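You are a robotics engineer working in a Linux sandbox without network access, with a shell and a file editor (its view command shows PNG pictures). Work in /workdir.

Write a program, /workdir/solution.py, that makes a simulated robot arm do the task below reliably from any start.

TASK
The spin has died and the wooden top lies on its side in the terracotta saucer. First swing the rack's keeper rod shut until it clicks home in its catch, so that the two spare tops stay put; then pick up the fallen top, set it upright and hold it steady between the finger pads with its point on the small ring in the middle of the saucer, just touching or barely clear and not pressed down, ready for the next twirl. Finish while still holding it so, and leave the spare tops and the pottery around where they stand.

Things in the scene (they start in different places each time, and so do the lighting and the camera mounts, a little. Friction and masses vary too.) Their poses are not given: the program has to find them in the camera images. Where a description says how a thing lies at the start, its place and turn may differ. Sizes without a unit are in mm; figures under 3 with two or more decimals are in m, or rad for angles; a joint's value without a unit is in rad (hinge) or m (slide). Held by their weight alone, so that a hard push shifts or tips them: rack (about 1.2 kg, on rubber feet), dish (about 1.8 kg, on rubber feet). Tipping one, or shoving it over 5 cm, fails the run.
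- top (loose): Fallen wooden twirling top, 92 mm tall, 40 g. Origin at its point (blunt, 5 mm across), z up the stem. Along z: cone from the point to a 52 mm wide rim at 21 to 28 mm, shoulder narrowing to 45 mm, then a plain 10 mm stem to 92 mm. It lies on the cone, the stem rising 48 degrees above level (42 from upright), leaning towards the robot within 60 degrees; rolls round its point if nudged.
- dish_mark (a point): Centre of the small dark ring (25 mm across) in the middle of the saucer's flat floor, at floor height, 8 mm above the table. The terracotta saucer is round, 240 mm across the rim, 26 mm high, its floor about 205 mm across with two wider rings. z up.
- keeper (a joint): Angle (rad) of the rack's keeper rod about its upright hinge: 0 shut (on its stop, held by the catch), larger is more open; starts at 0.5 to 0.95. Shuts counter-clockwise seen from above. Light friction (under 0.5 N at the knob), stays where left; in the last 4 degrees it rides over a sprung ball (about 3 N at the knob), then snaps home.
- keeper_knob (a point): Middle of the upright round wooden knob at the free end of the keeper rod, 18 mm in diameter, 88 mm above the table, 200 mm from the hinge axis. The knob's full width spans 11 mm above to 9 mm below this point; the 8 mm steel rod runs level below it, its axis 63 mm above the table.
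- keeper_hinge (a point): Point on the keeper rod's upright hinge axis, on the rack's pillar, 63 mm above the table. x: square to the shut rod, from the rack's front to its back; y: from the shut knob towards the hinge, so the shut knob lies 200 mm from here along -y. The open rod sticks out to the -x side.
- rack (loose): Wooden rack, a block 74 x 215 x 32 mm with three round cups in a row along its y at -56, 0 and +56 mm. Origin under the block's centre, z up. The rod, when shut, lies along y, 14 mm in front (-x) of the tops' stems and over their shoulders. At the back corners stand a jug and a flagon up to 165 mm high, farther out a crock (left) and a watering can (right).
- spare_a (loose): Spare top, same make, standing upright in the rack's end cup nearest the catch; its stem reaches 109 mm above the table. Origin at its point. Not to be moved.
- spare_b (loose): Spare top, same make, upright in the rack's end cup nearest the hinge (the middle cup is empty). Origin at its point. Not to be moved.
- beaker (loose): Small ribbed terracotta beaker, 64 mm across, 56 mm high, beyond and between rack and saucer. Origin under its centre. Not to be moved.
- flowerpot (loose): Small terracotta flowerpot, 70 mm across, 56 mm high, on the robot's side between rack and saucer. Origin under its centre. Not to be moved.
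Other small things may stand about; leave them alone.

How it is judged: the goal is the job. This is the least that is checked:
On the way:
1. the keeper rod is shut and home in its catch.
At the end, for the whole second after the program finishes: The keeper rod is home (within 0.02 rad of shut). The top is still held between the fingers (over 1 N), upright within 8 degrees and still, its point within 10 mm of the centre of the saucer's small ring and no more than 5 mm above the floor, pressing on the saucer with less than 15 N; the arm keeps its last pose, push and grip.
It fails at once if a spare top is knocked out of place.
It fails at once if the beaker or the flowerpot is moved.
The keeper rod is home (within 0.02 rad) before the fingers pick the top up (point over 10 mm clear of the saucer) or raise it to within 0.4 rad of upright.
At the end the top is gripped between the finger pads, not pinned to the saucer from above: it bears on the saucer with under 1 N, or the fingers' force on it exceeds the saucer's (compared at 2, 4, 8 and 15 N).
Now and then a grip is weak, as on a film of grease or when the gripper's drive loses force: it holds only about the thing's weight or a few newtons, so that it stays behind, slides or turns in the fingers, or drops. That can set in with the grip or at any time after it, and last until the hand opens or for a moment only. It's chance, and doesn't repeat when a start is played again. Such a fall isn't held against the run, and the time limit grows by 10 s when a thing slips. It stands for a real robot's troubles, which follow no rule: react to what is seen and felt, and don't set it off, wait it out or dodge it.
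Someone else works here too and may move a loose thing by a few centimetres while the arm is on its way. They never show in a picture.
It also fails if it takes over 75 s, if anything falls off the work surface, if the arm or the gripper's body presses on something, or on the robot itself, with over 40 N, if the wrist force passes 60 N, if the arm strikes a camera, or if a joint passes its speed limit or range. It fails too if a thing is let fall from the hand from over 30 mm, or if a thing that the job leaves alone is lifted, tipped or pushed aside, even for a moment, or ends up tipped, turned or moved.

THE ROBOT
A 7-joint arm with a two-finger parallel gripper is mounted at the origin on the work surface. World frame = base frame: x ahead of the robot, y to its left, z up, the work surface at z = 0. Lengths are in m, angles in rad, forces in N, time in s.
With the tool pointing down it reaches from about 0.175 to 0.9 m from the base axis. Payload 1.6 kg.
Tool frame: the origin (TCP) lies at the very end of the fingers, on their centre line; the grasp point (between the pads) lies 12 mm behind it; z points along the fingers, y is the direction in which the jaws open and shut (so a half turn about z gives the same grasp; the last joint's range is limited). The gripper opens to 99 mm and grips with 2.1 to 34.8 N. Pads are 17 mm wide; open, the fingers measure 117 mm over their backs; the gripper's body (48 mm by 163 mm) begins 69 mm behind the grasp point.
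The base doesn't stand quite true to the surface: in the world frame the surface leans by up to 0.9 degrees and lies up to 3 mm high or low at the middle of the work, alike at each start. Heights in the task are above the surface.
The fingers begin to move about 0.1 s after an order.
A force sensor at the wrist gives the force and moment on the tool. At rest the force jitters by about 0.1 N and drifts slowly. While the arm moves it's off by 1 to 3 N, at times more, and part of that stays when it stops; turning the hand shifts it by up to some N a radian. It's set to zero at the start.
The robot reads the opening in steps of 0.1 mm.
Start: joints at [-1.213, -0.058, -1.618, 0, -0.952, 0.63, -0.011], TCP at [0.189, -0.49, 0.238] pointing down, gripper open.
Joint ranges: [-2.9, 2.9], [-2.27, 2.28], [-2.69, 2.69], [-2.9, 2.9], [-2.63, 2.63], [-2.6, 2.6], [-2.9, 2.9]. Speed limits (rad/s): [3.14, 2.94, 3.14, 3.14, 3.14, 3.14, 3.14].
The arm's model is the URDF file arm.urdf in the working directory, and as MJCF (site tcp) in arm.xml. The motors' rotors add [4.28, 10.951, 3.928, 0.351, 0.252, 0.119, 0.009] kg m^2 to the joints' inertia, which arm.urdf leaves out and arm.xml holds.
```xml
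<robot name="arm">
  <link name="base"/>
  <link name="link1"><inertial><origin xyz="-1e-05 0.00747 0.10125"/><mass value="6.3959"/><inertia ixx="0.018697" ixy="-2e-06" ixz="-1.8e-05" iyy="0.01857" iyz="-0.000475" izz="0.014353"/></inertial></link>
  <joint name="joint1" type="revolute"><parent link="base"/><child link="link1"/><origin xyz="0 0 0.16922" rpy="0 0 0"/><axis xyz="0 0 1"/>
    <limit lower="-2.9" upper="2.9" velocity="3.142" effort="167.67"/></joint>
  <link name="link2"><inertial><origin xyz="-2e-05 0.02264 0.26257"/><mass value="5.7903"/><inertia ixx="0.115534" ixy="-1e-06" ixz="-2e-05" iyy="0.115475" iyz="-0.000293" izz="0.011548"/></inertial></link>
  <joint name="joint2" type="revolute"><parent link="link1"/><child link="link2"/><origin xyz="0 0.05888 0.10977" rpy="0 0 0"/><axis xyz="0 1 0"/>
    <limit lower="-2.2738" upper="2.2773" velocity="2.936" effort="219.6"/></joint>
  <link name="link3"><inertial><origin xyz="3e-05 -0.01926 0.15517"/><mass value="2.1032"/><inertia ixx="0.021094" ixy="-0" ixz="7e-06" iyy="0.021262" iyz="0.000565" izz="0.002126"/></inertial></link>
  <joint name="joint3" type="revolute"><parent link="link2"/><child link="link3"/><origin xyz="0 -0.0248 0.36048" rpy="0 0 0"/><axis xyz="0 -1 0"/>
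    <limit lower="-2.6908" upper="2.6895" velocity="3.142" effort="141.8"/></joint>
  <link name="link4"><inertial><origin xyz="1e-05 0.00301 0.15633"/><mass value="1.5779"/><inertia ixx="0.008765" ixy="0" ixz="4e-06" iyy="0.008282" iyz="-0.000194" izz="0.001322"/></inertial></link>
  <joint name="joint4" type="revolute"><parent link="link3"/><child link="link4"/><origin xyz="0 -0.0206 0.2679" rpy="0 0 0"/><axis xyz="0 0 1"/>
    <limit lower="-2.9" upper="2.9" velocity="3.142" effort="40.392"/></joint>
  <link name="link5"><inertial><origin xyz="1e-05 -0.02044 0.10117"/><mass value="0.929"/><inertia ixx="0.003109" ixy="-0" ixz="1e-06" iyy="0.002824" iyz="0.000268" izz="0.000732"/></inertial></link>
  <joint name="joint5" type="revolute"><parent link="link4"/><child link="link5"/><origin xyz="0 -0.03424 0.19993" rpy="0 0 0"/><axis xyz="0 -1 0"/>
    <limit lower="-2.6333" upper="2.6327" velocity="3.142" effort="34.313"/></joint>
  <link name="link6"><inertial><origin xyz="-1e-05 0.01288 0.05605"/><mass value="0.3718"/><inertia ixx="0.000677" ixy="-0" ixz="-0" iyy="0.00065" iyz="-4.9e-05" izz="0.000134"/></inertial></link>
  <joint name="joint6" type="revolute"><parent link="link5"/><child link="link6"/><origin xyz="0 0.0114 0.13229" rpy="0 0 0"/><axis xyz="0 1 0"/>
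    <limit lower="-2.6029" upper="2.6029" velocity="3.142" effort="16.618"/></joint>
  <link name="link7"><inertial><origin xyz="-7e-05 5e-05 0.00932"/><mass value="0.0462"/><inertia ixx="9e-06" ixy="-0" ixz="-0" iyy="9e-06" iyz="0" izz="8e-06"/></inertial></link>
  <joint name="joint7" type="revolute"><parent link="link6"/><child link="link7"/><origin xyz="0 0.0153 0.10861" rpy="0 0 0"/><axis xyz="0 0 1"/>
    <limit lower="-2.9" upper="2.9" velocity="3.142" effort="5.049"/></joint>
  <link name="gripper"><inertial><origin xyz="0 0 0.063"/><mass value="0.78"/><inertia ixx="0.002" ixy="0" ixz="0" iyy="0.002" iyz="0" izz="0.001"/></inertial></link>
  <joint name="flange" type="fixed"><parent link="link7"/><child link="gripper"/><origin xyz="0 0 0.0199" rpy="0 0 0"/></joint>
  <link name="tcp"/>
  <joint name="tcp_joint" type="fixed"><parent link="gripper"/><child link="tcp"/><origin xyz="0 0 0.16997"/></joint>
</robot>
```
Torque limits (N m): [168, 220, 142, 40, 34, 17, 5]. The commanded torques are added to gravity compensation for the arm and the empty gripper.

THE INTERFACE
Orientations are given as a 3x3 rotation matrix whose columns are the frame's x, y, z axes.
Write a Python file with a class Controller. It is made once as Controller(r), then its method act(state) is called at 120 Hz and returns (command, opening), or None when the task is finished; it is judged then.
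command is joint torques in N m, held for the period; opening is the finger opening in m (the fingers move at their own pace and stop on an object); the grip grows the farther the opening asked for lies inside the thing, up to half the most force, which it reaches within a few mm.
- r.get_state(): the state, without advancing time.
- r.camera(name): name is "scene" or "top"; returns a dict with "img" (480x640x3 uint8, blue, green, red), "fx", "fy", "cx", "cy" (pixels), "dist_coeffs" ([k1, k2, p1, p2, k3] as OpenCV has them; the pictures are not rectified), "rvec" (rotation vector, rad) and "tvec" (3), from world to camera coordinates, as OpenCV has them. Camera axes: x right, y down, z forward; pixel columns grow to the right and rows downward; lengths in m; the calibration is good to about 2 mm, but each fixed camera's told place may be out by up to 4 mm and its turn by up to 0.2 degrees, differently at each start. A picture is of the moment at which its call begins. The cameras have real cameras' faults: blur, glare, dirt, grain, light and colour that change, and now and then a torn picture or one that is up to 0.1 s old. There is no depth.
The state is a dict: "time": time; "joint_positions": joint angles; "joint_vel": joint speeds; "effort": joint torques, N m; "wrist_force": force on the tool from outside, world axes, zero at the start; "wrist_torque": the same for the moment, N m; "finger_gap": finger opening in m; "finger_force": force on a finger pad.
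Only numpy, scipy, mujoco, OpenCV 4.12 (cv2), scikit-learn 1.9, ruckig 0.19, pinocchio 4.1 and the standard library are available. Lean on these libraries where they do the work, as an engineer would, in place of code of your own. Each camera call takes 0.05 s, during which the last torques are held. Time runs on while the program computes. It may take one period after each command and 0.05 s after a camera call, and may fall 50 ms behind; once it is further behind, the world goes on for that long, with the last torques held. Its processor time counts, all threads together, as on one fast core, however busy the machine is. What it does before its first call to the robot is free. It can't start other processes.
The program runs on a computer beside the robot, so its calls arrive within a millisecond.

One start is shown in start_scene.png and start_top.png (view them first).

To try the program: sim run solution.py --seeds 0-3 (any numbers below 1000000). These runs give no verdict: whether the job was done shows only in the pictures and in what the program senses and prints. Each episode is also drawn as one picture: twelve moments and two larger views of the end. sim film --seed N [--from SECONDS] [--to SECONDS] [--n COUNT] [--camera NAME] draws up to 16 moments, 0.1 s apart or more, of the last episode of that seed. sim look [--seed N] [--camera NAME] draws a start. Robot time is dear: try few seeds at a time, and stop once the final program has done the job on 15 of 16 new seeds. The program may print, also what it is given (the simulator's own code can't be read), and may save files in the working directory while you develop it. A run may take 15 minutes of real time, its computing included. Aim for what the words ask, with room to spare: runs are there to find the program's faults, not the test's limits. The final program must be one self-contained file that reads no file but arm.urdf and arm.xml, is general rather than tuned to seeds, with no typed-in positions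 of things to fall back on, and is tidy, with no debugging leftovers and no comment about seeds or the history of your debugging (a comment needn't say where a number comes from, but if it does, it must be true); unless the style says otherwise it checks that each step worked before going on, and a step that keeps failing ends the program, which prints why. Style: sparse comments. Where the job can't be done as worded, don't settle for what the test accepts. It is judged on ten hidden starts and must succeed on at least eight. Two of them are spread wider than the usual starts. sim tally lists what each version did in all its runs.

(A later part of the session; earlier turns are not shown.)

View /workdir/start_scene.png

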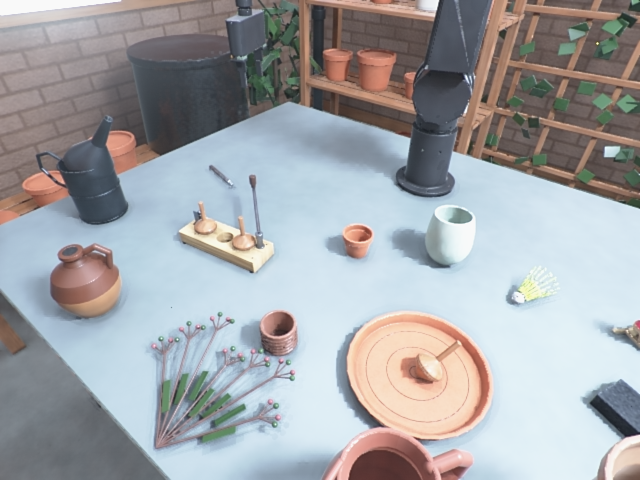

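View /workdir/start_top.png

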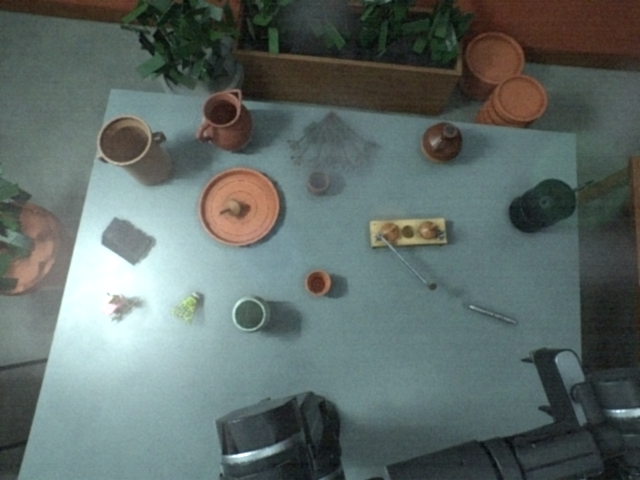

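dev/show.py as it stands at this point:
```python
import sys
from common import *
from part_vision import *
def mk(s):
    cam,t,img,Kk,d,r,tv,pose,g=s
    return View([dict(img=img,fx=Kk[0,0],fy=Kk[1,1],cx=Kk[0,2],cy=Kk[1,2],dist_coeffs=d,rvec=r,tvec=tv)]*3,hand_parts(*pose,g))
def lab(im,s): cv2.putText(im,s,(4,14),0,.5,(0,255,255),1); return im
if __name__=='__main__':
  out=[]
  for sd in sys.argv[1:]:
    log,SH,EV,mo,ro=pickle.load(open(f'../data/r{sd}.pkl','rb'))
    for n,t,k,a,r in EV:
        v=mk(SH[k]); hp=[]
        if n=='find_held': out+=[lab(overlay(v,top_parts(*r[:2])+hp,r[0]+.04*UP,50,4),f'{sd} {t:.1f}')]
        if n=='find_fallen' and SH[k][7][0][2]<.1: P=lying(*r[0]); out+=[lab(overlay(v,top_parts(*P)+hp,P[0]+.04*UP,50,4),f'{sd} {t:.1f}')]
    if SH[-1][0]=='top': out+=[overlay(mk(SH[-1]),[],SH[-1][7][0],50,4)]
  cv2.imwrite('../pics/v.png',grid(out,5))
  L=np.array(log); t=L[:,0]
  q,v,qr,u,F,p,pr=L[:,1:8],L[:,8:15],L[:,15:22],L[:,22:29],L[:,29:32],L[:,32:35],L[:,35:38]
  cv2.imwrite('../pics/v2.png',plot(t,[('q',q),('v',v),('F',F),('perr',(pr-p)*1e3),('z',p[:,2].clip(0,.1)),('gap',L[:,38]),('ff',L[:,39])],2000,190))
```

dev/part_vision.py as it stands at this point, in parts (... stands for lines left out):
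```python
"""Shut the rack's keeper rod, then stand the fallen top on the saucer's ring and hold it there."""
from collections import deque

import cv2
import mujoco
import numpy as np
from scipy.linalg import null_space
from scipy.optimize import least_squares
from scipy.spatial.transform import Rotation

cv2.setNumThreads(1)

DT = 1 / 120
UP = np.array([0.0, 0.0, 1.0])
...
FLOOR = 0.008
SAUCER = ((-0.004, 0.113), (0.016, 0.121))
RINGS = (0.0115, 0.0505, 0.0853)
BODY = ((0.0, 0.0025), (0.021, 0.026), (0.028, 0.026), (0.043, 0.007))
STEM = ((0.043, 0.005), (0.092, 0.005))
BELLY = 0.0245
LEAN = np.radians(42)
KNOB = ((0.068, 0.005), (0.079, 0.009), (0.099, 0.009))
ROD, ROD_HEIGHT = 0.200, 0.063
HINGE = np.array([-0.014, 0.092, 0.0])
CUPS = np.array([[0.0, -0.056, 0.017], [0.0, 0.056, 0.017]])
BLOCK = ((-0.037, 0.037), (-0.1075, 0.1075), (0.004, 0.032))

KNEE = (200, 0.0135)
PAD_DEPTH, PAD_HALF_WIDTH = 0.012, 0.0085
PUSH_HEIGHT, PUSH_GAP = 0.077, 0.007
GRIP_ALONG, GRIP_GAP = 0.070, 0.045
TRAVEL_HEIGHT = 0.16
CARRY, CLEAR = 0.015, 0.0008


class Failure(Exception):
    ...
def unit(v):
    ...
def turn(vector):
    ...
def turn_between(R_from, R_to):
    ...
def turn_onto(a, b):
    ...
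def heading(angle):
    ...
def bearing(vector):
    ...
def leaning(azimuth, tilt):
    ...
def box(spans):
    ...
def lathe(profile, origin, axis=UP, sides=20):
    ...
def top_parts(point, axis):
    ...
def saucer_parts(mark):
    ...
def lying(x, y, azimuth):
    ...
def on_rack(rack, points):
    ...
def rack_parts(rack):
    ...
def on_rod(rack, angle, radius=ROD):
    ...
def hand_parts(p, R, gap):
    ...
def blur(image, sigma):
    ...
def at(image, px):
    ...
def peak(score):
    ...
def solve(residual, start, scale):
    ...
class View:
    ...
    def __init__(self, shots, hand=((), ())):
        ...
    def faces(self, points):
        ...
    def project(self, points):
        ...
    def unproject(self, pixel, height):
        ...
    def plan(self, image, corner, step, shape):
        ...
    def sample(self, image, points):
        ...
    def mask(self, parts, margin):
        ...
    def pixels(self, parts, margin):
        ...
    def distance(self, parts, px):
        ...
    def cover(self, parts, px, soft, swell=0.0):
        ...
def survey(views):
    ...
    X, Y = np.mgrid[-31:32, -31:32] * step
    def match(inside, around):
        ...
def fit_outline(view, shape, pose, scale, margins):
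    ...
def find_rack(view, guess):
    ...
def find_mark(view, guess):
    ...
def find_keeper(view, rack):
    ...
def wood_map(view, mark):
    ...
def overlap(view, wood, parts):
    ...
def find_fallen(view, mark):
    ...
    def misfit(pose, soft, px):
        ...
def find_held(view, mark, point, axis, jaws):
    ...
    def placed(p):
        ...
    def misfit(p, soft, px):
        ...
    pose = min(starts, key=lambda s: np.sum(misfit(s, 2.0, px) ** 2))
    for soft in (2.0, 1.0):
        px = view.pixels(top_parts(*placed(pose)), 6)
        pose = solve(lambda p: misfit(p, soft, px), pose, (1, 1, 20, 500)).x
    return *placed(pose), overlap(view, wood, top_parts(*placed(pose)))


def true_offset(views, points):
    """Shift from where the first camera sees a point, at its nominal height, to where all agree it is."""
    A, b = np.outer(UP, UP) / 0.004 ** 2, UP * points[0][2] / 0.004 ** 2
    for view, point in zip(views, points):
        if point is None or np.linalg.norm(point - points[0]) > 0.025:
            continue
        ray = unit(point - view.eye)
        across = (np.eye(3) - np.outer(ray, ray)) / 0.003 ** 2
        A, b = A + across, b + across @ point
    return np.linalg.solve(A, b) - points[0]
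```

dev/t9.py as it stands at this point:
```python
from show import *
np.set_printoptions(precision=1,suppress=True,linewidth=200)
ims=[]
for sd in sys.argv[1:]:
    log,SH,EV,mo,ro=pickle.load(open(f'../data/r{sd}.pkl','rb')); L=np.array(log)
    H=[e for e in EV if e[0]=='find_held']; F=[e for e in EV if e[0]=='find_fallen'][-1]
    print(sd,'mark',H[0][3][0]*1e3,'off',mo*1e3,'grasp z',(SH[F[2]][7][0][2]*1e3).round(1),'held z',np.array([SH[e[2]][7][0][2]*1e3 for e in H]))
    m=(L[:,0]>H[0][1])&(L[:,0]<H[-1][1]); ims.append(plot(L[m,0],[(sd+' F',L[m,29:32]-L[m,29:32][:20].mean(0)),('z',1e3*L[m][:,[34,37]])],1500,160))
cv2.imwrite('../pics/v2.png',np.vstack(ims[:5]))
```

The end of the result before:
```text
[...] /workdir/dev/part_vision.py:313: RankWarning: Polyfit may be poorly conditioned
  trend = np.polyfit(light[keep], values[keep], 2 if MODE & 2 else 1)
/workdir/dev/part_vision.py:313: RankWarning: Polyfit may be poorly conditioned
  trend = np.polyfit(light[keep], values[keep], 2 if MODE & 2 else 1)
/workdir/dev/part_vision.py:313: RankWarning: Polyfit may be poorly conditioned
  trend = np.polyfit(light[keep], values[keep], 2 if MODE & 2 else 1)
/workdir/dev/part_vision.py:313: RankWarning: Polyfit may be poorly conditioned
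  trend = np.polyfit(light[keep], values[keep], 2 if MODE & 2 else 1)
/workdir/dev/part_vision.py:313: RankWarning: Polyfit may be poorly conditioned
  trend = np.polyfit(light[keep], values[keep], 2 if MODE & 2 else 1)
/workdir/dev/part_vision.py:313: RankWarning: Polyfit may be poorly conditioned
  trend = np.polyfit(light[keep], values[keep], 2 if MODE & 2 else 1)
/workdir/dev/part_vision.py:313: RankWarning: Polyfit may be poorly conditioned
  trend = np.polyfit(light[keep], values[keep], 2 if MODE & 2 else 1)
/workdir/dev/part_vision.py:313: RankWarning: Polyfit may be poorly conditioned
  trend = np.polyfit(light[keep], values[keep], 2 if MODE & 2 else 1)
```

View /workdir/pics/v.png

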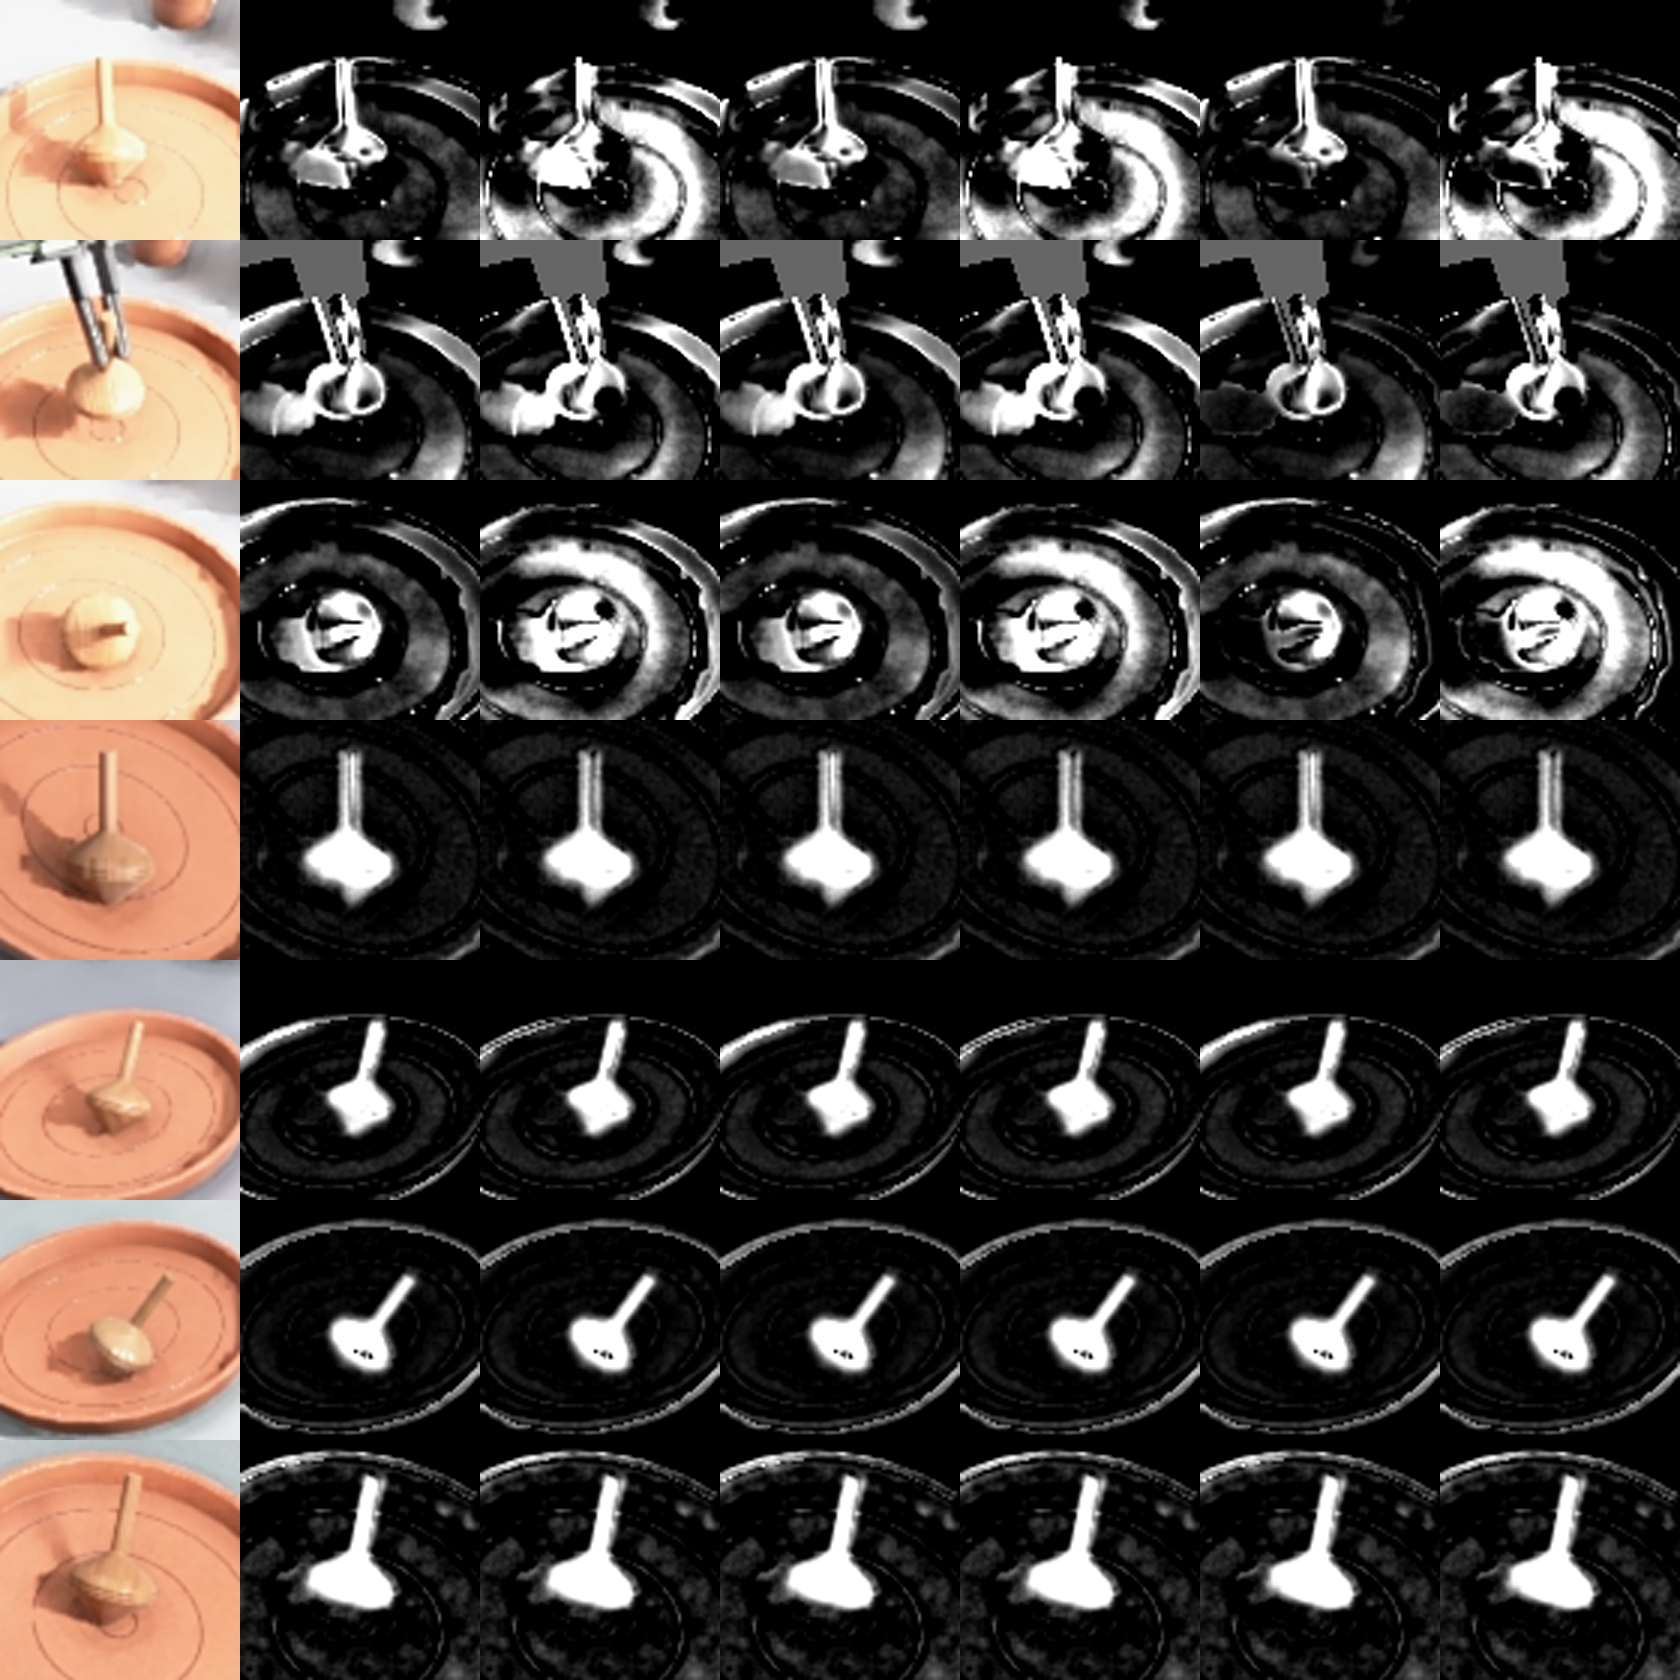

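```bash
cd /workdir/dev; cat > t14.py <<'E'
from show import *
SH=pickle.load(open('../data/sh27.pkl','rb'))
C=[mk(SH[k]) for k in (6,10,11)]+[View([load(i)['scene'][-1]]*3) for i in (3,17,19)]
M=[find_mark(v,survey([v])[0]) for v in C]
out=[]
for v,m in zip(C,M):
    inner=v.pixels([lathe(((0.0, 0.1),), m)], 0); c=m+.04*UP; out+=[overlay(v,[],c,50,3)]
    print(np.percentile(at(v.img,inner),[5,50,95],axis=0).round().tolist())
    for kn in (0,.0135):
      b,g,r=cv2.split(blur(v.img+kn*np.maximum(v.img-200,0)**2,.6))
      for f in ((g-b),(g-b)/blur(g+b,2),np.log(blur(g-b,.01).clip(1))-.6*np.log(blur(g+b,2))):
        a=at(f,inner); md=np.median(a); s=np.percentile(a,98)-np.percentile(a,10)
        out+=[overlay(v,[],c,50,3,(f-md)/s*.6+.4)]
cv2.imwrite('../pics/v.png',grid(out,7))
E
python3 t14.py
```

View /workdir/pics/v.png

```text
[[105.0, 142.0, 214.0], [177.0, 223.0, 249.0], [188.0, 230.0, 249.0]]
[[85.0, 114.0, 182.0], [168.0, 215.0, 249.0], [189.0, 230.0, 249.0]]
[[100.0, 134.0, 209.0], [176.0, 221.0, 249.0], [188.0, 231.0, 249.0]]
[[67.0, 90.0, 150.0], [123.0, 158.0, 236.0], [132.0, 169.0, 243.0]]
[[78.0, 104.0, 171.0], [123.0, 159.0, 237.0], [142.0, 178.0, 245.0]]
[[91.0, 121.0, 189.0], [133.0, 172.0, 243.0], [142.0, 182.0, 248.0]]
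```

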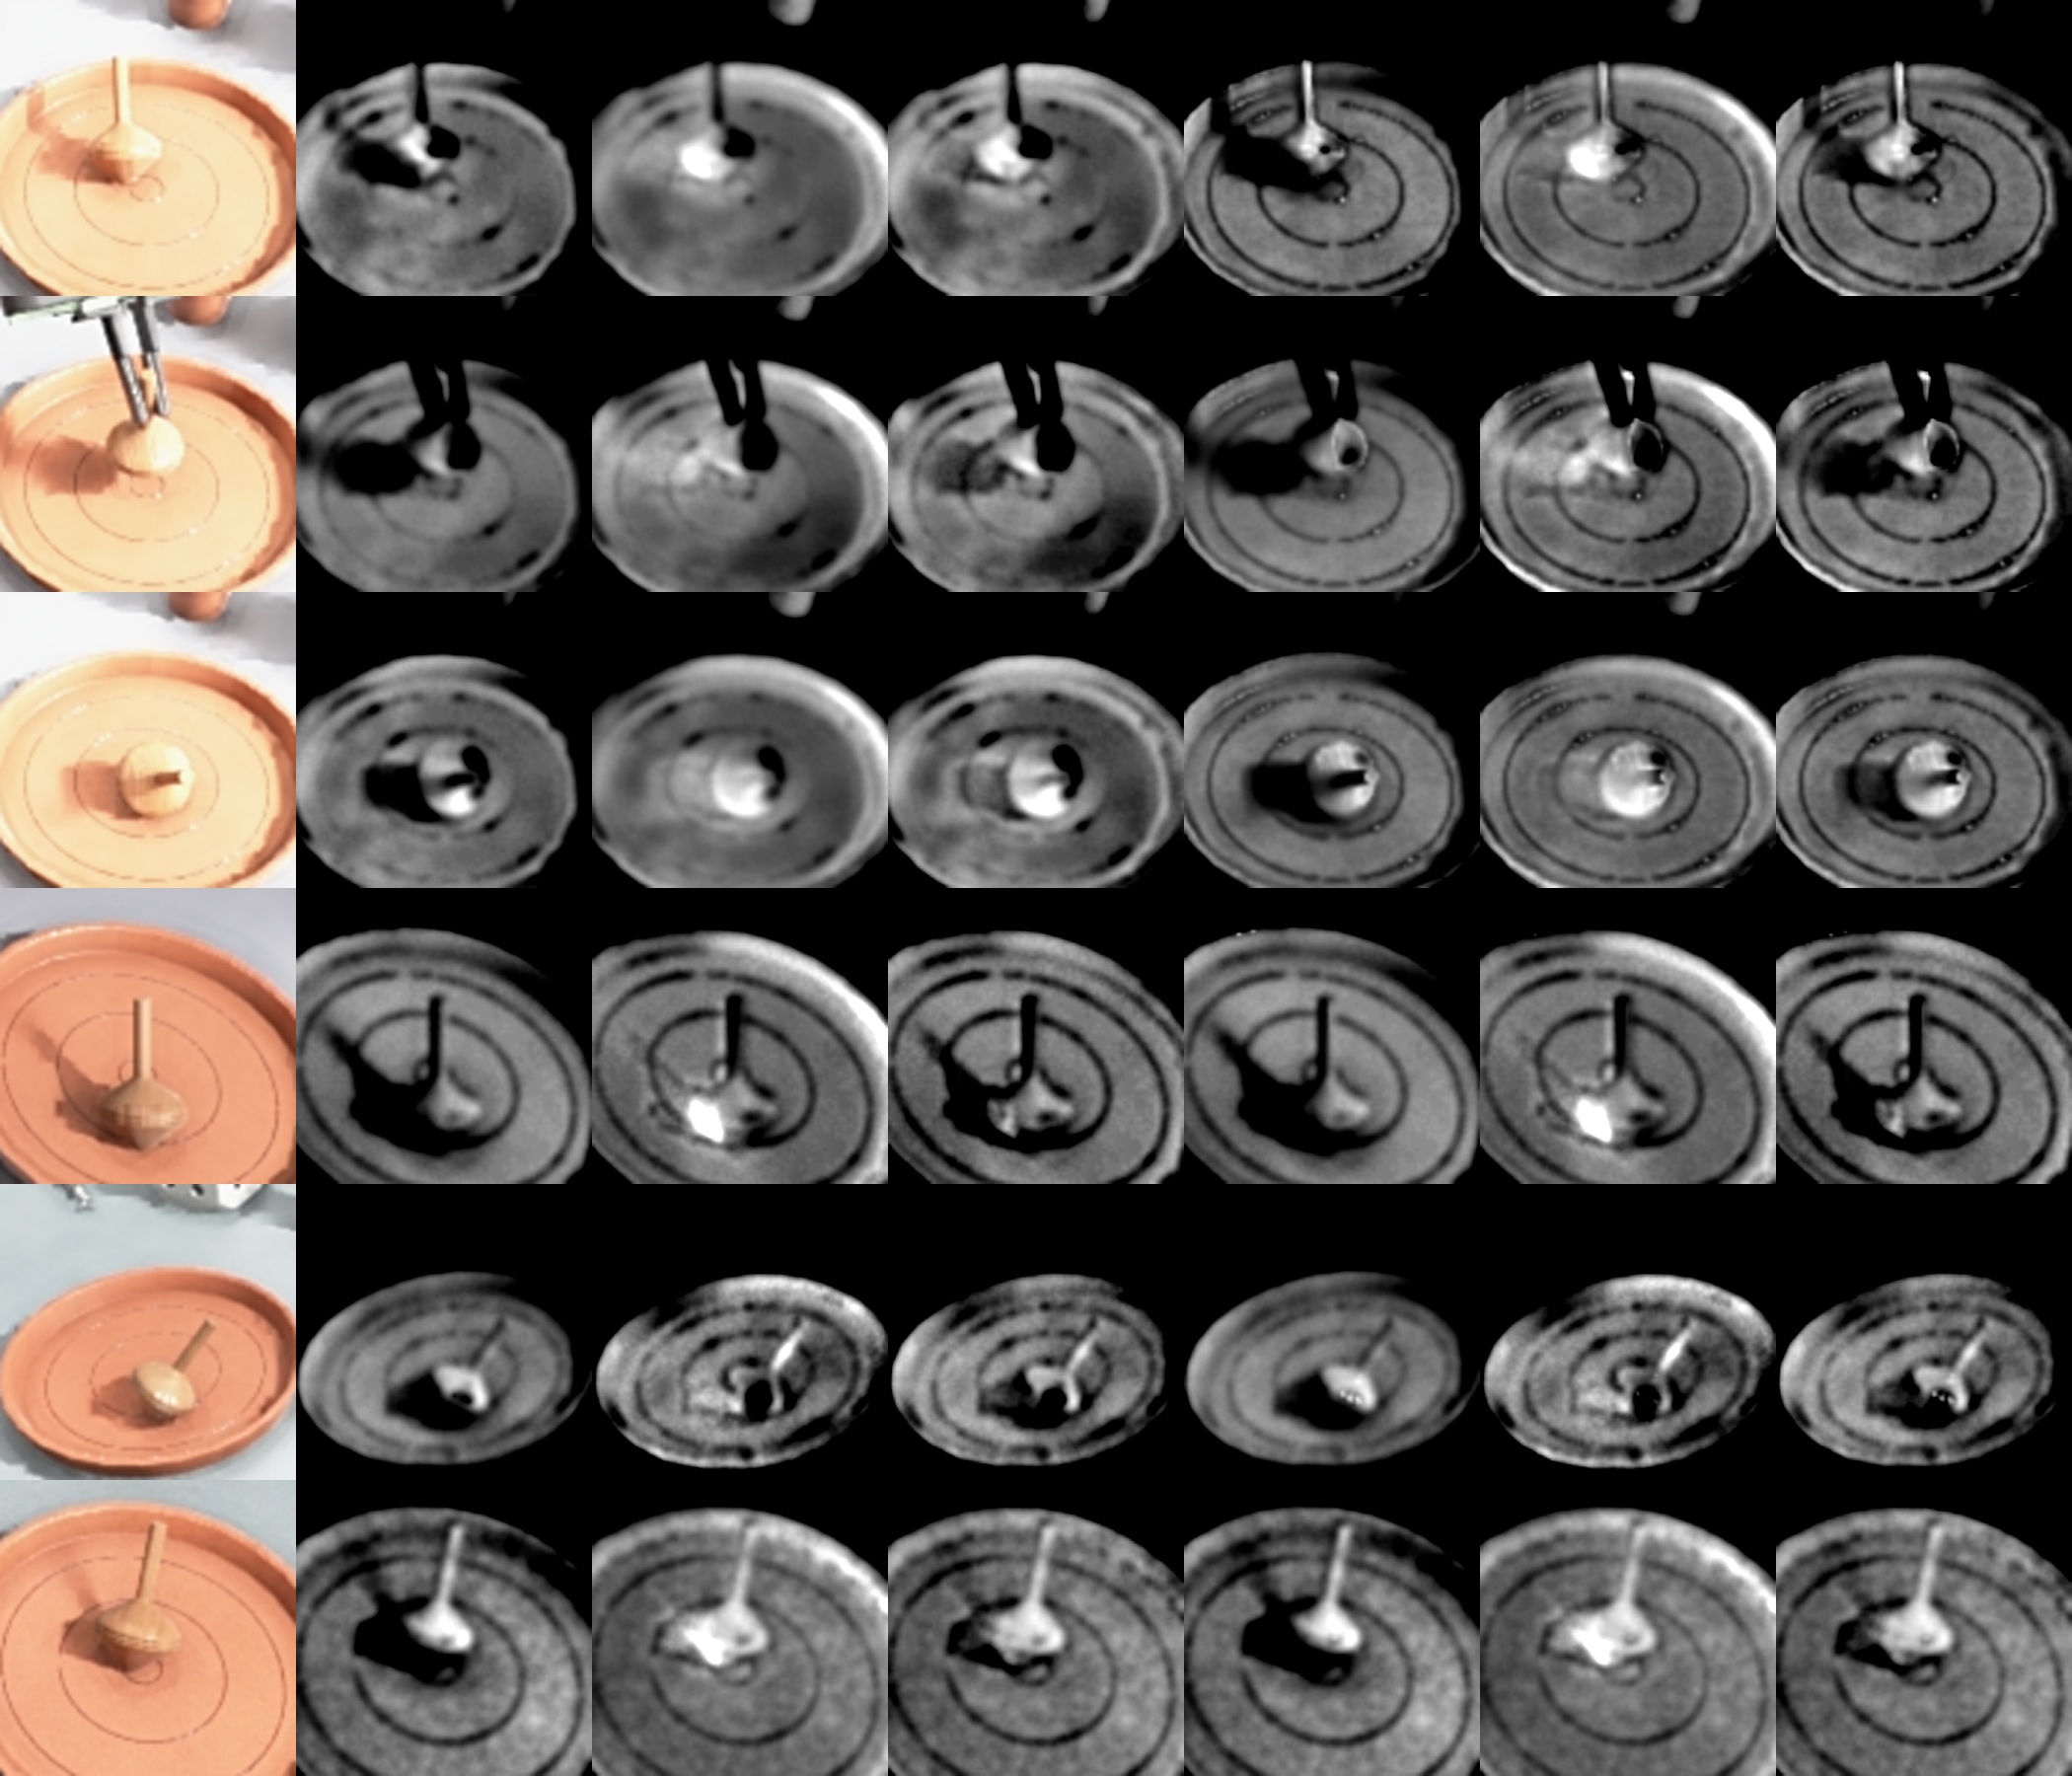

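```bash
cd /workdir; python3 - <<'E'
v=open('dev/part_vision.py').read()
a=v.index('MODE=0'); b=v.index('def true_offset')
v=v[:a]+'''def wood_map(view, mark, picture):
    """How much each pixel looks like the top's yellowish wood (1) rather than saucer or table (0)."""
    inner = view.pixels([lathe(((0.0, 0.1),), mark)], 0)
    b, g, r = cv2.split(blur(picture, 0.6))
    hue, level = (g - b) / np.maximum(r - b, 8), np.log(b + g + 10)
    levels, hues = at(level, inner).astype(float), at(hue, inner)
    keep = np.ones(len(inner), bool)
    for _ in range(3):
        trend = np.polyfit(levels[keep], hues[keep], 1)
        rest = hues - np.polyval(trend, levels)
        keep = abs(rest - np.median(rest)) < 3.5 * np.median(abs(rest - np.median(rest))) + 0.005
    excess = hue - np.polyval(trend, np.clip(level, *np.percentile(levels[keep], (1, 99)))).astype(np.float32)
    warm = np.clip(view.warmth / np.median(at(view.warmth, inner)) * 4 - 0.6, 0, 1)
    inside = cv2.erode(view.mask(saucer_parts(mark), 0), np.ones((5, 5), np.uint8))
    size = BODY[1][1] * view.K[0, 0] / np.linalg.norm(view.eye - mark)

    def contrast():
        return max(blur(np.clip(excess, 0, 0.3) * warm * inside * view.free, 0.4 * size).max(), 0.04)

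    # Glare tints parts of the saucer, so compare each pixel with the bare saucer around it.
    bare = (excess < 0.4 * contrast()) & (warm > 0.99) & (inside & view.free > 0)
    bare = cv2.erode(bare.astype(np.float32), np.ones((3, 3)))
    excess -= blur(bare * excess.clip(-0.3), 0.6 * size) / (blur(bare, 0.6 * size) + 0.03)
    return np.clip(excess / (0.8 * contrast()) + 0.5 * (1 - inside), 0, 1) * warm


def edges(image, knee):
    """Edge direction as (cos, sin) of its doubled angle, scaled by a strength that levels off above the knee."""
    gx, gy = cv2.Sobel(image, -1, 1, 0, scale=1 / 8), cv2.Sobel(image, -1, 0, 1, scale=1 / 8)
    return np.dstack([gx * gx - gy * gy, 2 * gx * gy]) / (gx * gx + gy * gy + knee ** 2)[..., None]

EW,EK,WW=1.5,.012,.25
class TopFinder:
    """Slides outlines of the top over the saucer, scoring wood colour inside them and edges along them."""

    def __init__(self, view, mark):
        self.view, self.mark = view, mark
        # The camera compresses highlights; where it clips the saucer's red, colour says little.
        picture = view.img + 0.0135 * np.maximum(view.img - 200, 0) ** 2
        clipped = np.mean(at(view.img, view.pixels(saucer_parts(mark), 0))[:, 2] > 247)
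        self.trust = 1 - (1-WW) * min(2 * clipped, 1)
        wood = self.trust * (2 * wood_map(view, mark, picture) - 1) * view.free
        lines = edges(blur(np.log(picture[..., 0] + picture[..., 1] + 20), 0.6), EK)
        lines *= cv2.erode(view.free, np.ones((3, 3), np.uint8))[..., None]
        self.pad = 100
        self.evidence = cv2.copyMakeBorder(np.dstack([wood, lines]).astype(np.float32), *[self.pad] * 4, cv2.BORDER_CONSTANT)

    def template(self, pose):
        parts = top_parts(*pose)
        uv = self.view.project(np.vstack(parts))
        corner = uv.min(0).astype(int) - 3
        width, height = uv.max(0).astype(int) + 5 - corner
        px = np.mgrid[:height, :width][::-1].reshape(2, -1).T + corner
        body, stem = (self.view.distance([part], px).reshape(height, width).astype(np.float32) for part in parts)
        outline = np.minimum(body, stem)
        drawn = stem if (self.view.eye - pose[0]) @ pose[1] > 0.85 * np.linalg.norm(self.view.eye - pose[0]) else outline
        drawn = np.where(abs(drawn) < abs(outline), drawn, outline)
        lines = edges(drawn, 0.3) * np.exp(-(drawn / 0.8) ** 2)[..., None]
        return corner, np.dstack([0.5 - 0.5 * np.tanh(outline), EW * lines])

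    def match(self, pose, reach):
        """Best score of the pose's outline within `reach` pixels of its place, and the pixel shift that gives it."""
        corner, template = self.template(pose)
        x, y = corner + self.pad - reach
        window = self.evidence[y:y + template.shape[0] + 2 * reach, x:x + template.shape[1] + 2 * reach]
        score = cv2.matchTemplate(window, template, cv2.TM_CCORR)
        row, column = peak(score)
        return float(map_coordinates(score, [[row], [column]])[0]), np.array([column, row]) - reach

    def quality(self, pose):
        """Agreement of the visible part of the outline with the picture, by colour or by edges (1 is perfect)."""
        corner, template = self.template(pose)
        x, y = corner + self.pad
        seen = self.evidence[y:y + template.shape[0], x:x + template.shape[1]]
        template = template * seen[..., 1:].any(2, keepdims=True)
        agreement = (template * seen).sum((0, 1))
        return agreement[0] / (template[..., 0].sum() + 20), agreement[1:].sum() / (np.hypot(*template.T[1:]).sum() + 20)

    def fallen(self):
        """Point and axis of the top lying in the saucer."""
        view, point = self.view, lying(*self.mark[:2], 0)[0]

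        def best(point, azimuths, reach):
            found = []
            for a in azimuths:
                axis = leaning(a, LEAN)
                start = point + BELLY * (self.axis0 - axis) * (1, 1, 0)
                score, shift = self.match((start, axis), reach)
                found.append((score, a, *view.unproject(view.project(start)[0] + shift, start[2])))
            _, a, *point = max(found)
            self.axis0 = leaning(a, LEAN)
            return np.array(point), a

        self.axis0 = UP
        point, a = best(point, np.radians(np.arange(0, 360, 15)), int(0.1 * view.K[0, 0] / np.linalg.norm(view.eye - point)))
        point, a = best(point, np.radians(np.arange(0, 360, 8)), 7)
        point, a = best(point, a + np.radians(np.arange(-8, 9, 2)), 3)
        return point, leaning(a, LEAN)

    def held(self, point, axis, jaws):
        """Point and axis of the held top, which may have slid, or turned in the plane of the pads."""
        view, grip = self.view, point + GRIP_ALONG * axis
        scale = np.linalg.norm(view.eye - grip) / view.K[0, 0]

        def attempt(angle):
            turned = turn(angle * jaws) @ axis
            start = grip - GRIP_ALONG * turned
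            score, shift = self.match((start, turned), 10)
            shift = scale * shift @ view.R[:2]
            return score - (np.linalg.norm(shift) / 0.004) ** 2 - abs(angle) / 0.05, angle, start + shift, turned

        rough = max(map(attempt, np.radians(np.arange(-56, 57, 4))), key=lambda found: found[0])[1]
        angles = rough + np.radians(np.arange(-6, 7))
        scores = np.array([attempt(a)[0] for a in angles])
        return attempt(np.average(angles, weights=np.exp((scores - scores.max()) / 4)))[2:]


'''+v[b:]
v=v.replace("KNEE = (200, 0.0135)\n","").replace("from scipy.linalg import null_space\n","from scipy.ndimage import map_coordinates\n")
open('dev/part_vision.py','w').write(v)
E
cd dev; cat > t15.py <<'E'
from show import *
import part_vision as N, old_vision as O, time
np.set_printoptions(precision=1,suppress=True,linewidth=200)
if len(sys.argv)>1: N.EW,N.EK,N.WW=map(float,sys.argv[1:4])
SH=pickle.load(open('../data/sh27.pkl','rb')); out=[]
C=[('27',mk(SH[k])) for k in (6,9,11)]+[(i,View([load(i)['scene'][-1]]*3)) for i in range(20)]
for n,v in C:
    m=find_mark(v,survey([v])[0]); o=lying(*O.find_fallen(v,m)[0]); t0=time.process_time(); F=TopFinder(v,m); P=F.fallen(); t0=time.process_time()-t0
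    print(n,(P[0]+.07*P[1]-o[0]-.07*o[1])[:2]*1e3,round(np.degrees(bearing(P[1]*1)-bearing(o[1])+np.pi)%360-180,1),np.round(F.quality(P),2).tolist(),round(t0,2))
    out.append(lab(overlay(v,top_parts(*P),P[0]+.04*P[1],32,4),str(n)))
H=[(27,mk(SH[10]),None)]
for sd in (1,4,11,16,18,20,22,23,24,25,26):
    log,S,EV,mo,ro=pickle.load(open(f'../data/r{sd}.pkl','rb'))
    H+=[(sd,mk(S[k]),a) for n,t,k,a,r in EV if n=='find_held'][:2]
for n,v,a in H:
    if a is None: m=find_mark(v,survey([v])[0]); p,R=SH[10][7]; a=(m,m+.015*UP,UP,R[:,1])
    o=O.find_held(v,*a); t0=time.process_time(); F=TopFinder(v,a[0]); P=F.held(*a[1:]); t0=time.process_time()-t0; s=np.cross(a[3],UP)
    fl=lambda p:v.unproject(v.project(p)[0],.0088)
    print('held',n,np.degrees([o[1]@s,P[1]@s]),(fl(P[0])-fl(o[0]))[:2]*1e3,np.round(F.quality(P),2).tolist(),round(t0,2))
    out.append(lab(overlay(v,top_parts(*P),P[0]+.04*P[1],32,4),str(n)))
cv2.imwrite('../pics/v.png',grid(out,8))
E
OMP_NUM_THREADS=1 python3 t15.py
```

View /workdir/pics/v.png

```text
27 [ 2.2 -0.8] 4.0 [0.07999999821186066, 0.4300000071525574] 0.18
27 [0.9 1. ] 0.2 [0.07999999821186066, 0.5199999809265137] 0.21
27 [40.3 -8.5] -64.5 [0.05999999865889549, 0.5] 0.18
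0 [3.5 0.5] 1.5 [0.6200000047683716, 0.4099999964237213] 0.17
1 [ 0.8 -0.4] -0.6 [0.7799999713897705, 0.5600000023841858] 0.2
2 [-0.   0.9] 2.1 [0.7300000190734863, 0.5] 0.16
3 [ 1.4 -0.7] 5.1 [0.5600000023841858, 0.5600000023841858] 0.19
4 [0.2 0.6] -3.9 [0.7099999785423279, 0.6000000238418579] 0.17
5 [0.4 0.7] -0.8 [0.6700000166893005, 0.3499999940395355] 0.2
6 [ 0.5 -1.2] 0.8 [0.4300000071525574, 0.47999998927116394] 0.18
7 [ 0.3 -0.1] 2.0 [0.6000000238418579, 0.4399999976158142] 0.22
8 [-0.2  1.2] -3.0 [0.6100000143051147, 0.47999998927116394] 0.17
9 [-0.  -0.9] 3.4 [0.6200000047683716, 0.46000000834465027] 0.21
10 [-2.8 -0.7] 0.9 [0.7599999904632568, 0.6200000047683716] 0.17
11 [-1.  -1.8] 3.0 [0.7599999904632568, 0.5699999928474426] 0.16
12 [ 1.5 -0.1] 1.7 [0.7599999904632568, 0.5] 0.21
13 [0.1 0.2] 1.1 [0.7699999809265137, 0.33000001311302185] 0.2
14 [-0.5  1. ] -2.1 [0.75, 0.3799999952316284] 0.19
15 [ 0.8 -0.7] 2.9 [0.699999988079071, 0.5] 0.17
16 [ 1.  -0.1] -2.8 [0.8199999928474426, 0.47999998927116394] 0.2
17 [-2.2 -1.3] -0.4 [0.550000011920929, 0.4699999988079071] 0.18
18 [-0.4 -0.3] 1.2 [0.7400000095367432, 0.5899999737739563] 0.21
19 [ 0.1 -0.2] -0.3 [0.5600000023841858, 0.4099999964237213] 0.25
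held 27 [ 3.9 -0.9] [-1.4 -0.4] [0.07000000029802322, 0.5] 0.1
held 1 [-1.  -0.9] [-0.3 -0.5] [0.8500000238418579, 0.5400000214576721] 0.11
held 1 [-8.5 -8.1] [-0.4  0.7] [0.8600000143051147, 0.47999998927116394] 0.11
held 4 [-0.5 -0.2] [-0.2  0. ] [0.800000011920929, 0.6299999952316284] 0.1
held 4 [-0.3 -0.3] [-0.3  0.6] [0.800000011920929, 0.5600000023841858] 0.09
held 11 [-2.6 -1. ] [-0.8  0.3] [0.7900000214576721, 0.5699999928474426] 0.09
held 11 [0. 3.] [-0.8  1. ] [0.7900000214576721, 0.47999998927116394] 0.09
held 16 [0.5 3.2] [-1.   0.7] [0.7699999809265137, 0.30000001192092896] 0.1
held 16 [-0.6 -1.9] [-1.5 -0. ] [0.7699999809265137, 0.27000001072883606] 0.1
held 18 [0.2 0.4] [-0.4  0.1] [0.8199999928474426, 0.5099999904632568] 0.11
held 18 [-0.3  0.5] [-0.5  0.4] [0.8399999737739563, 0.550000011920929] 0.11
held 20 [-0.9 -1.1] [ 0.1 -0.1] [0.7300000190734863, 0.44999998807907104] 0.1
held 20 [-0.9 -1.3] [-0.4  0.2] [0.7400000095367432, 0.46000000834465027] 0.11
held 22 [-0.3 -0.1] [1.2 0.2] [0.699999988079071, 0.5299999713897705] 0.1
held 22 [0.1 0.1] [0.6 0.1] [0.7300000190734863, 0.47999998927116394] 0.1
held 23 [-1.1  0.6] [-0.7 -0.5] [0.75, 0.3799999952316284] 0.09
held 23 [-1.2  1.4] [-1. -0.] [0.7599999904632568, 0.4000000059604645] 0.09
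held 24 [-0.2  0.5] [-0.7 -0. ] [0.800000011920929, 0.4699999988079071] 0.1
held 24 [-0.7 -0.1] [-0.7 -0.3] [0.800000011920929, 0.5400000214576721] 0.1
held 25 [-1.3  0.2] [0.1 0.3] [0.7799999713897705, 0.38999998569488525] 0.09
held 25 [-0.9 -1.4] [-0.6 -1.5] [0.800000011920929, 0.49000000953674316] 0.09
held 26 [-1.8  0.2] [-0.4  0.6] [0.8100000023841858, 0.6299999952316284] 0.1
held 26 [-2.1 -1. ] [-0.1  0.2] [0.8199999928474426, 0.5099999904632568] 0.09
```

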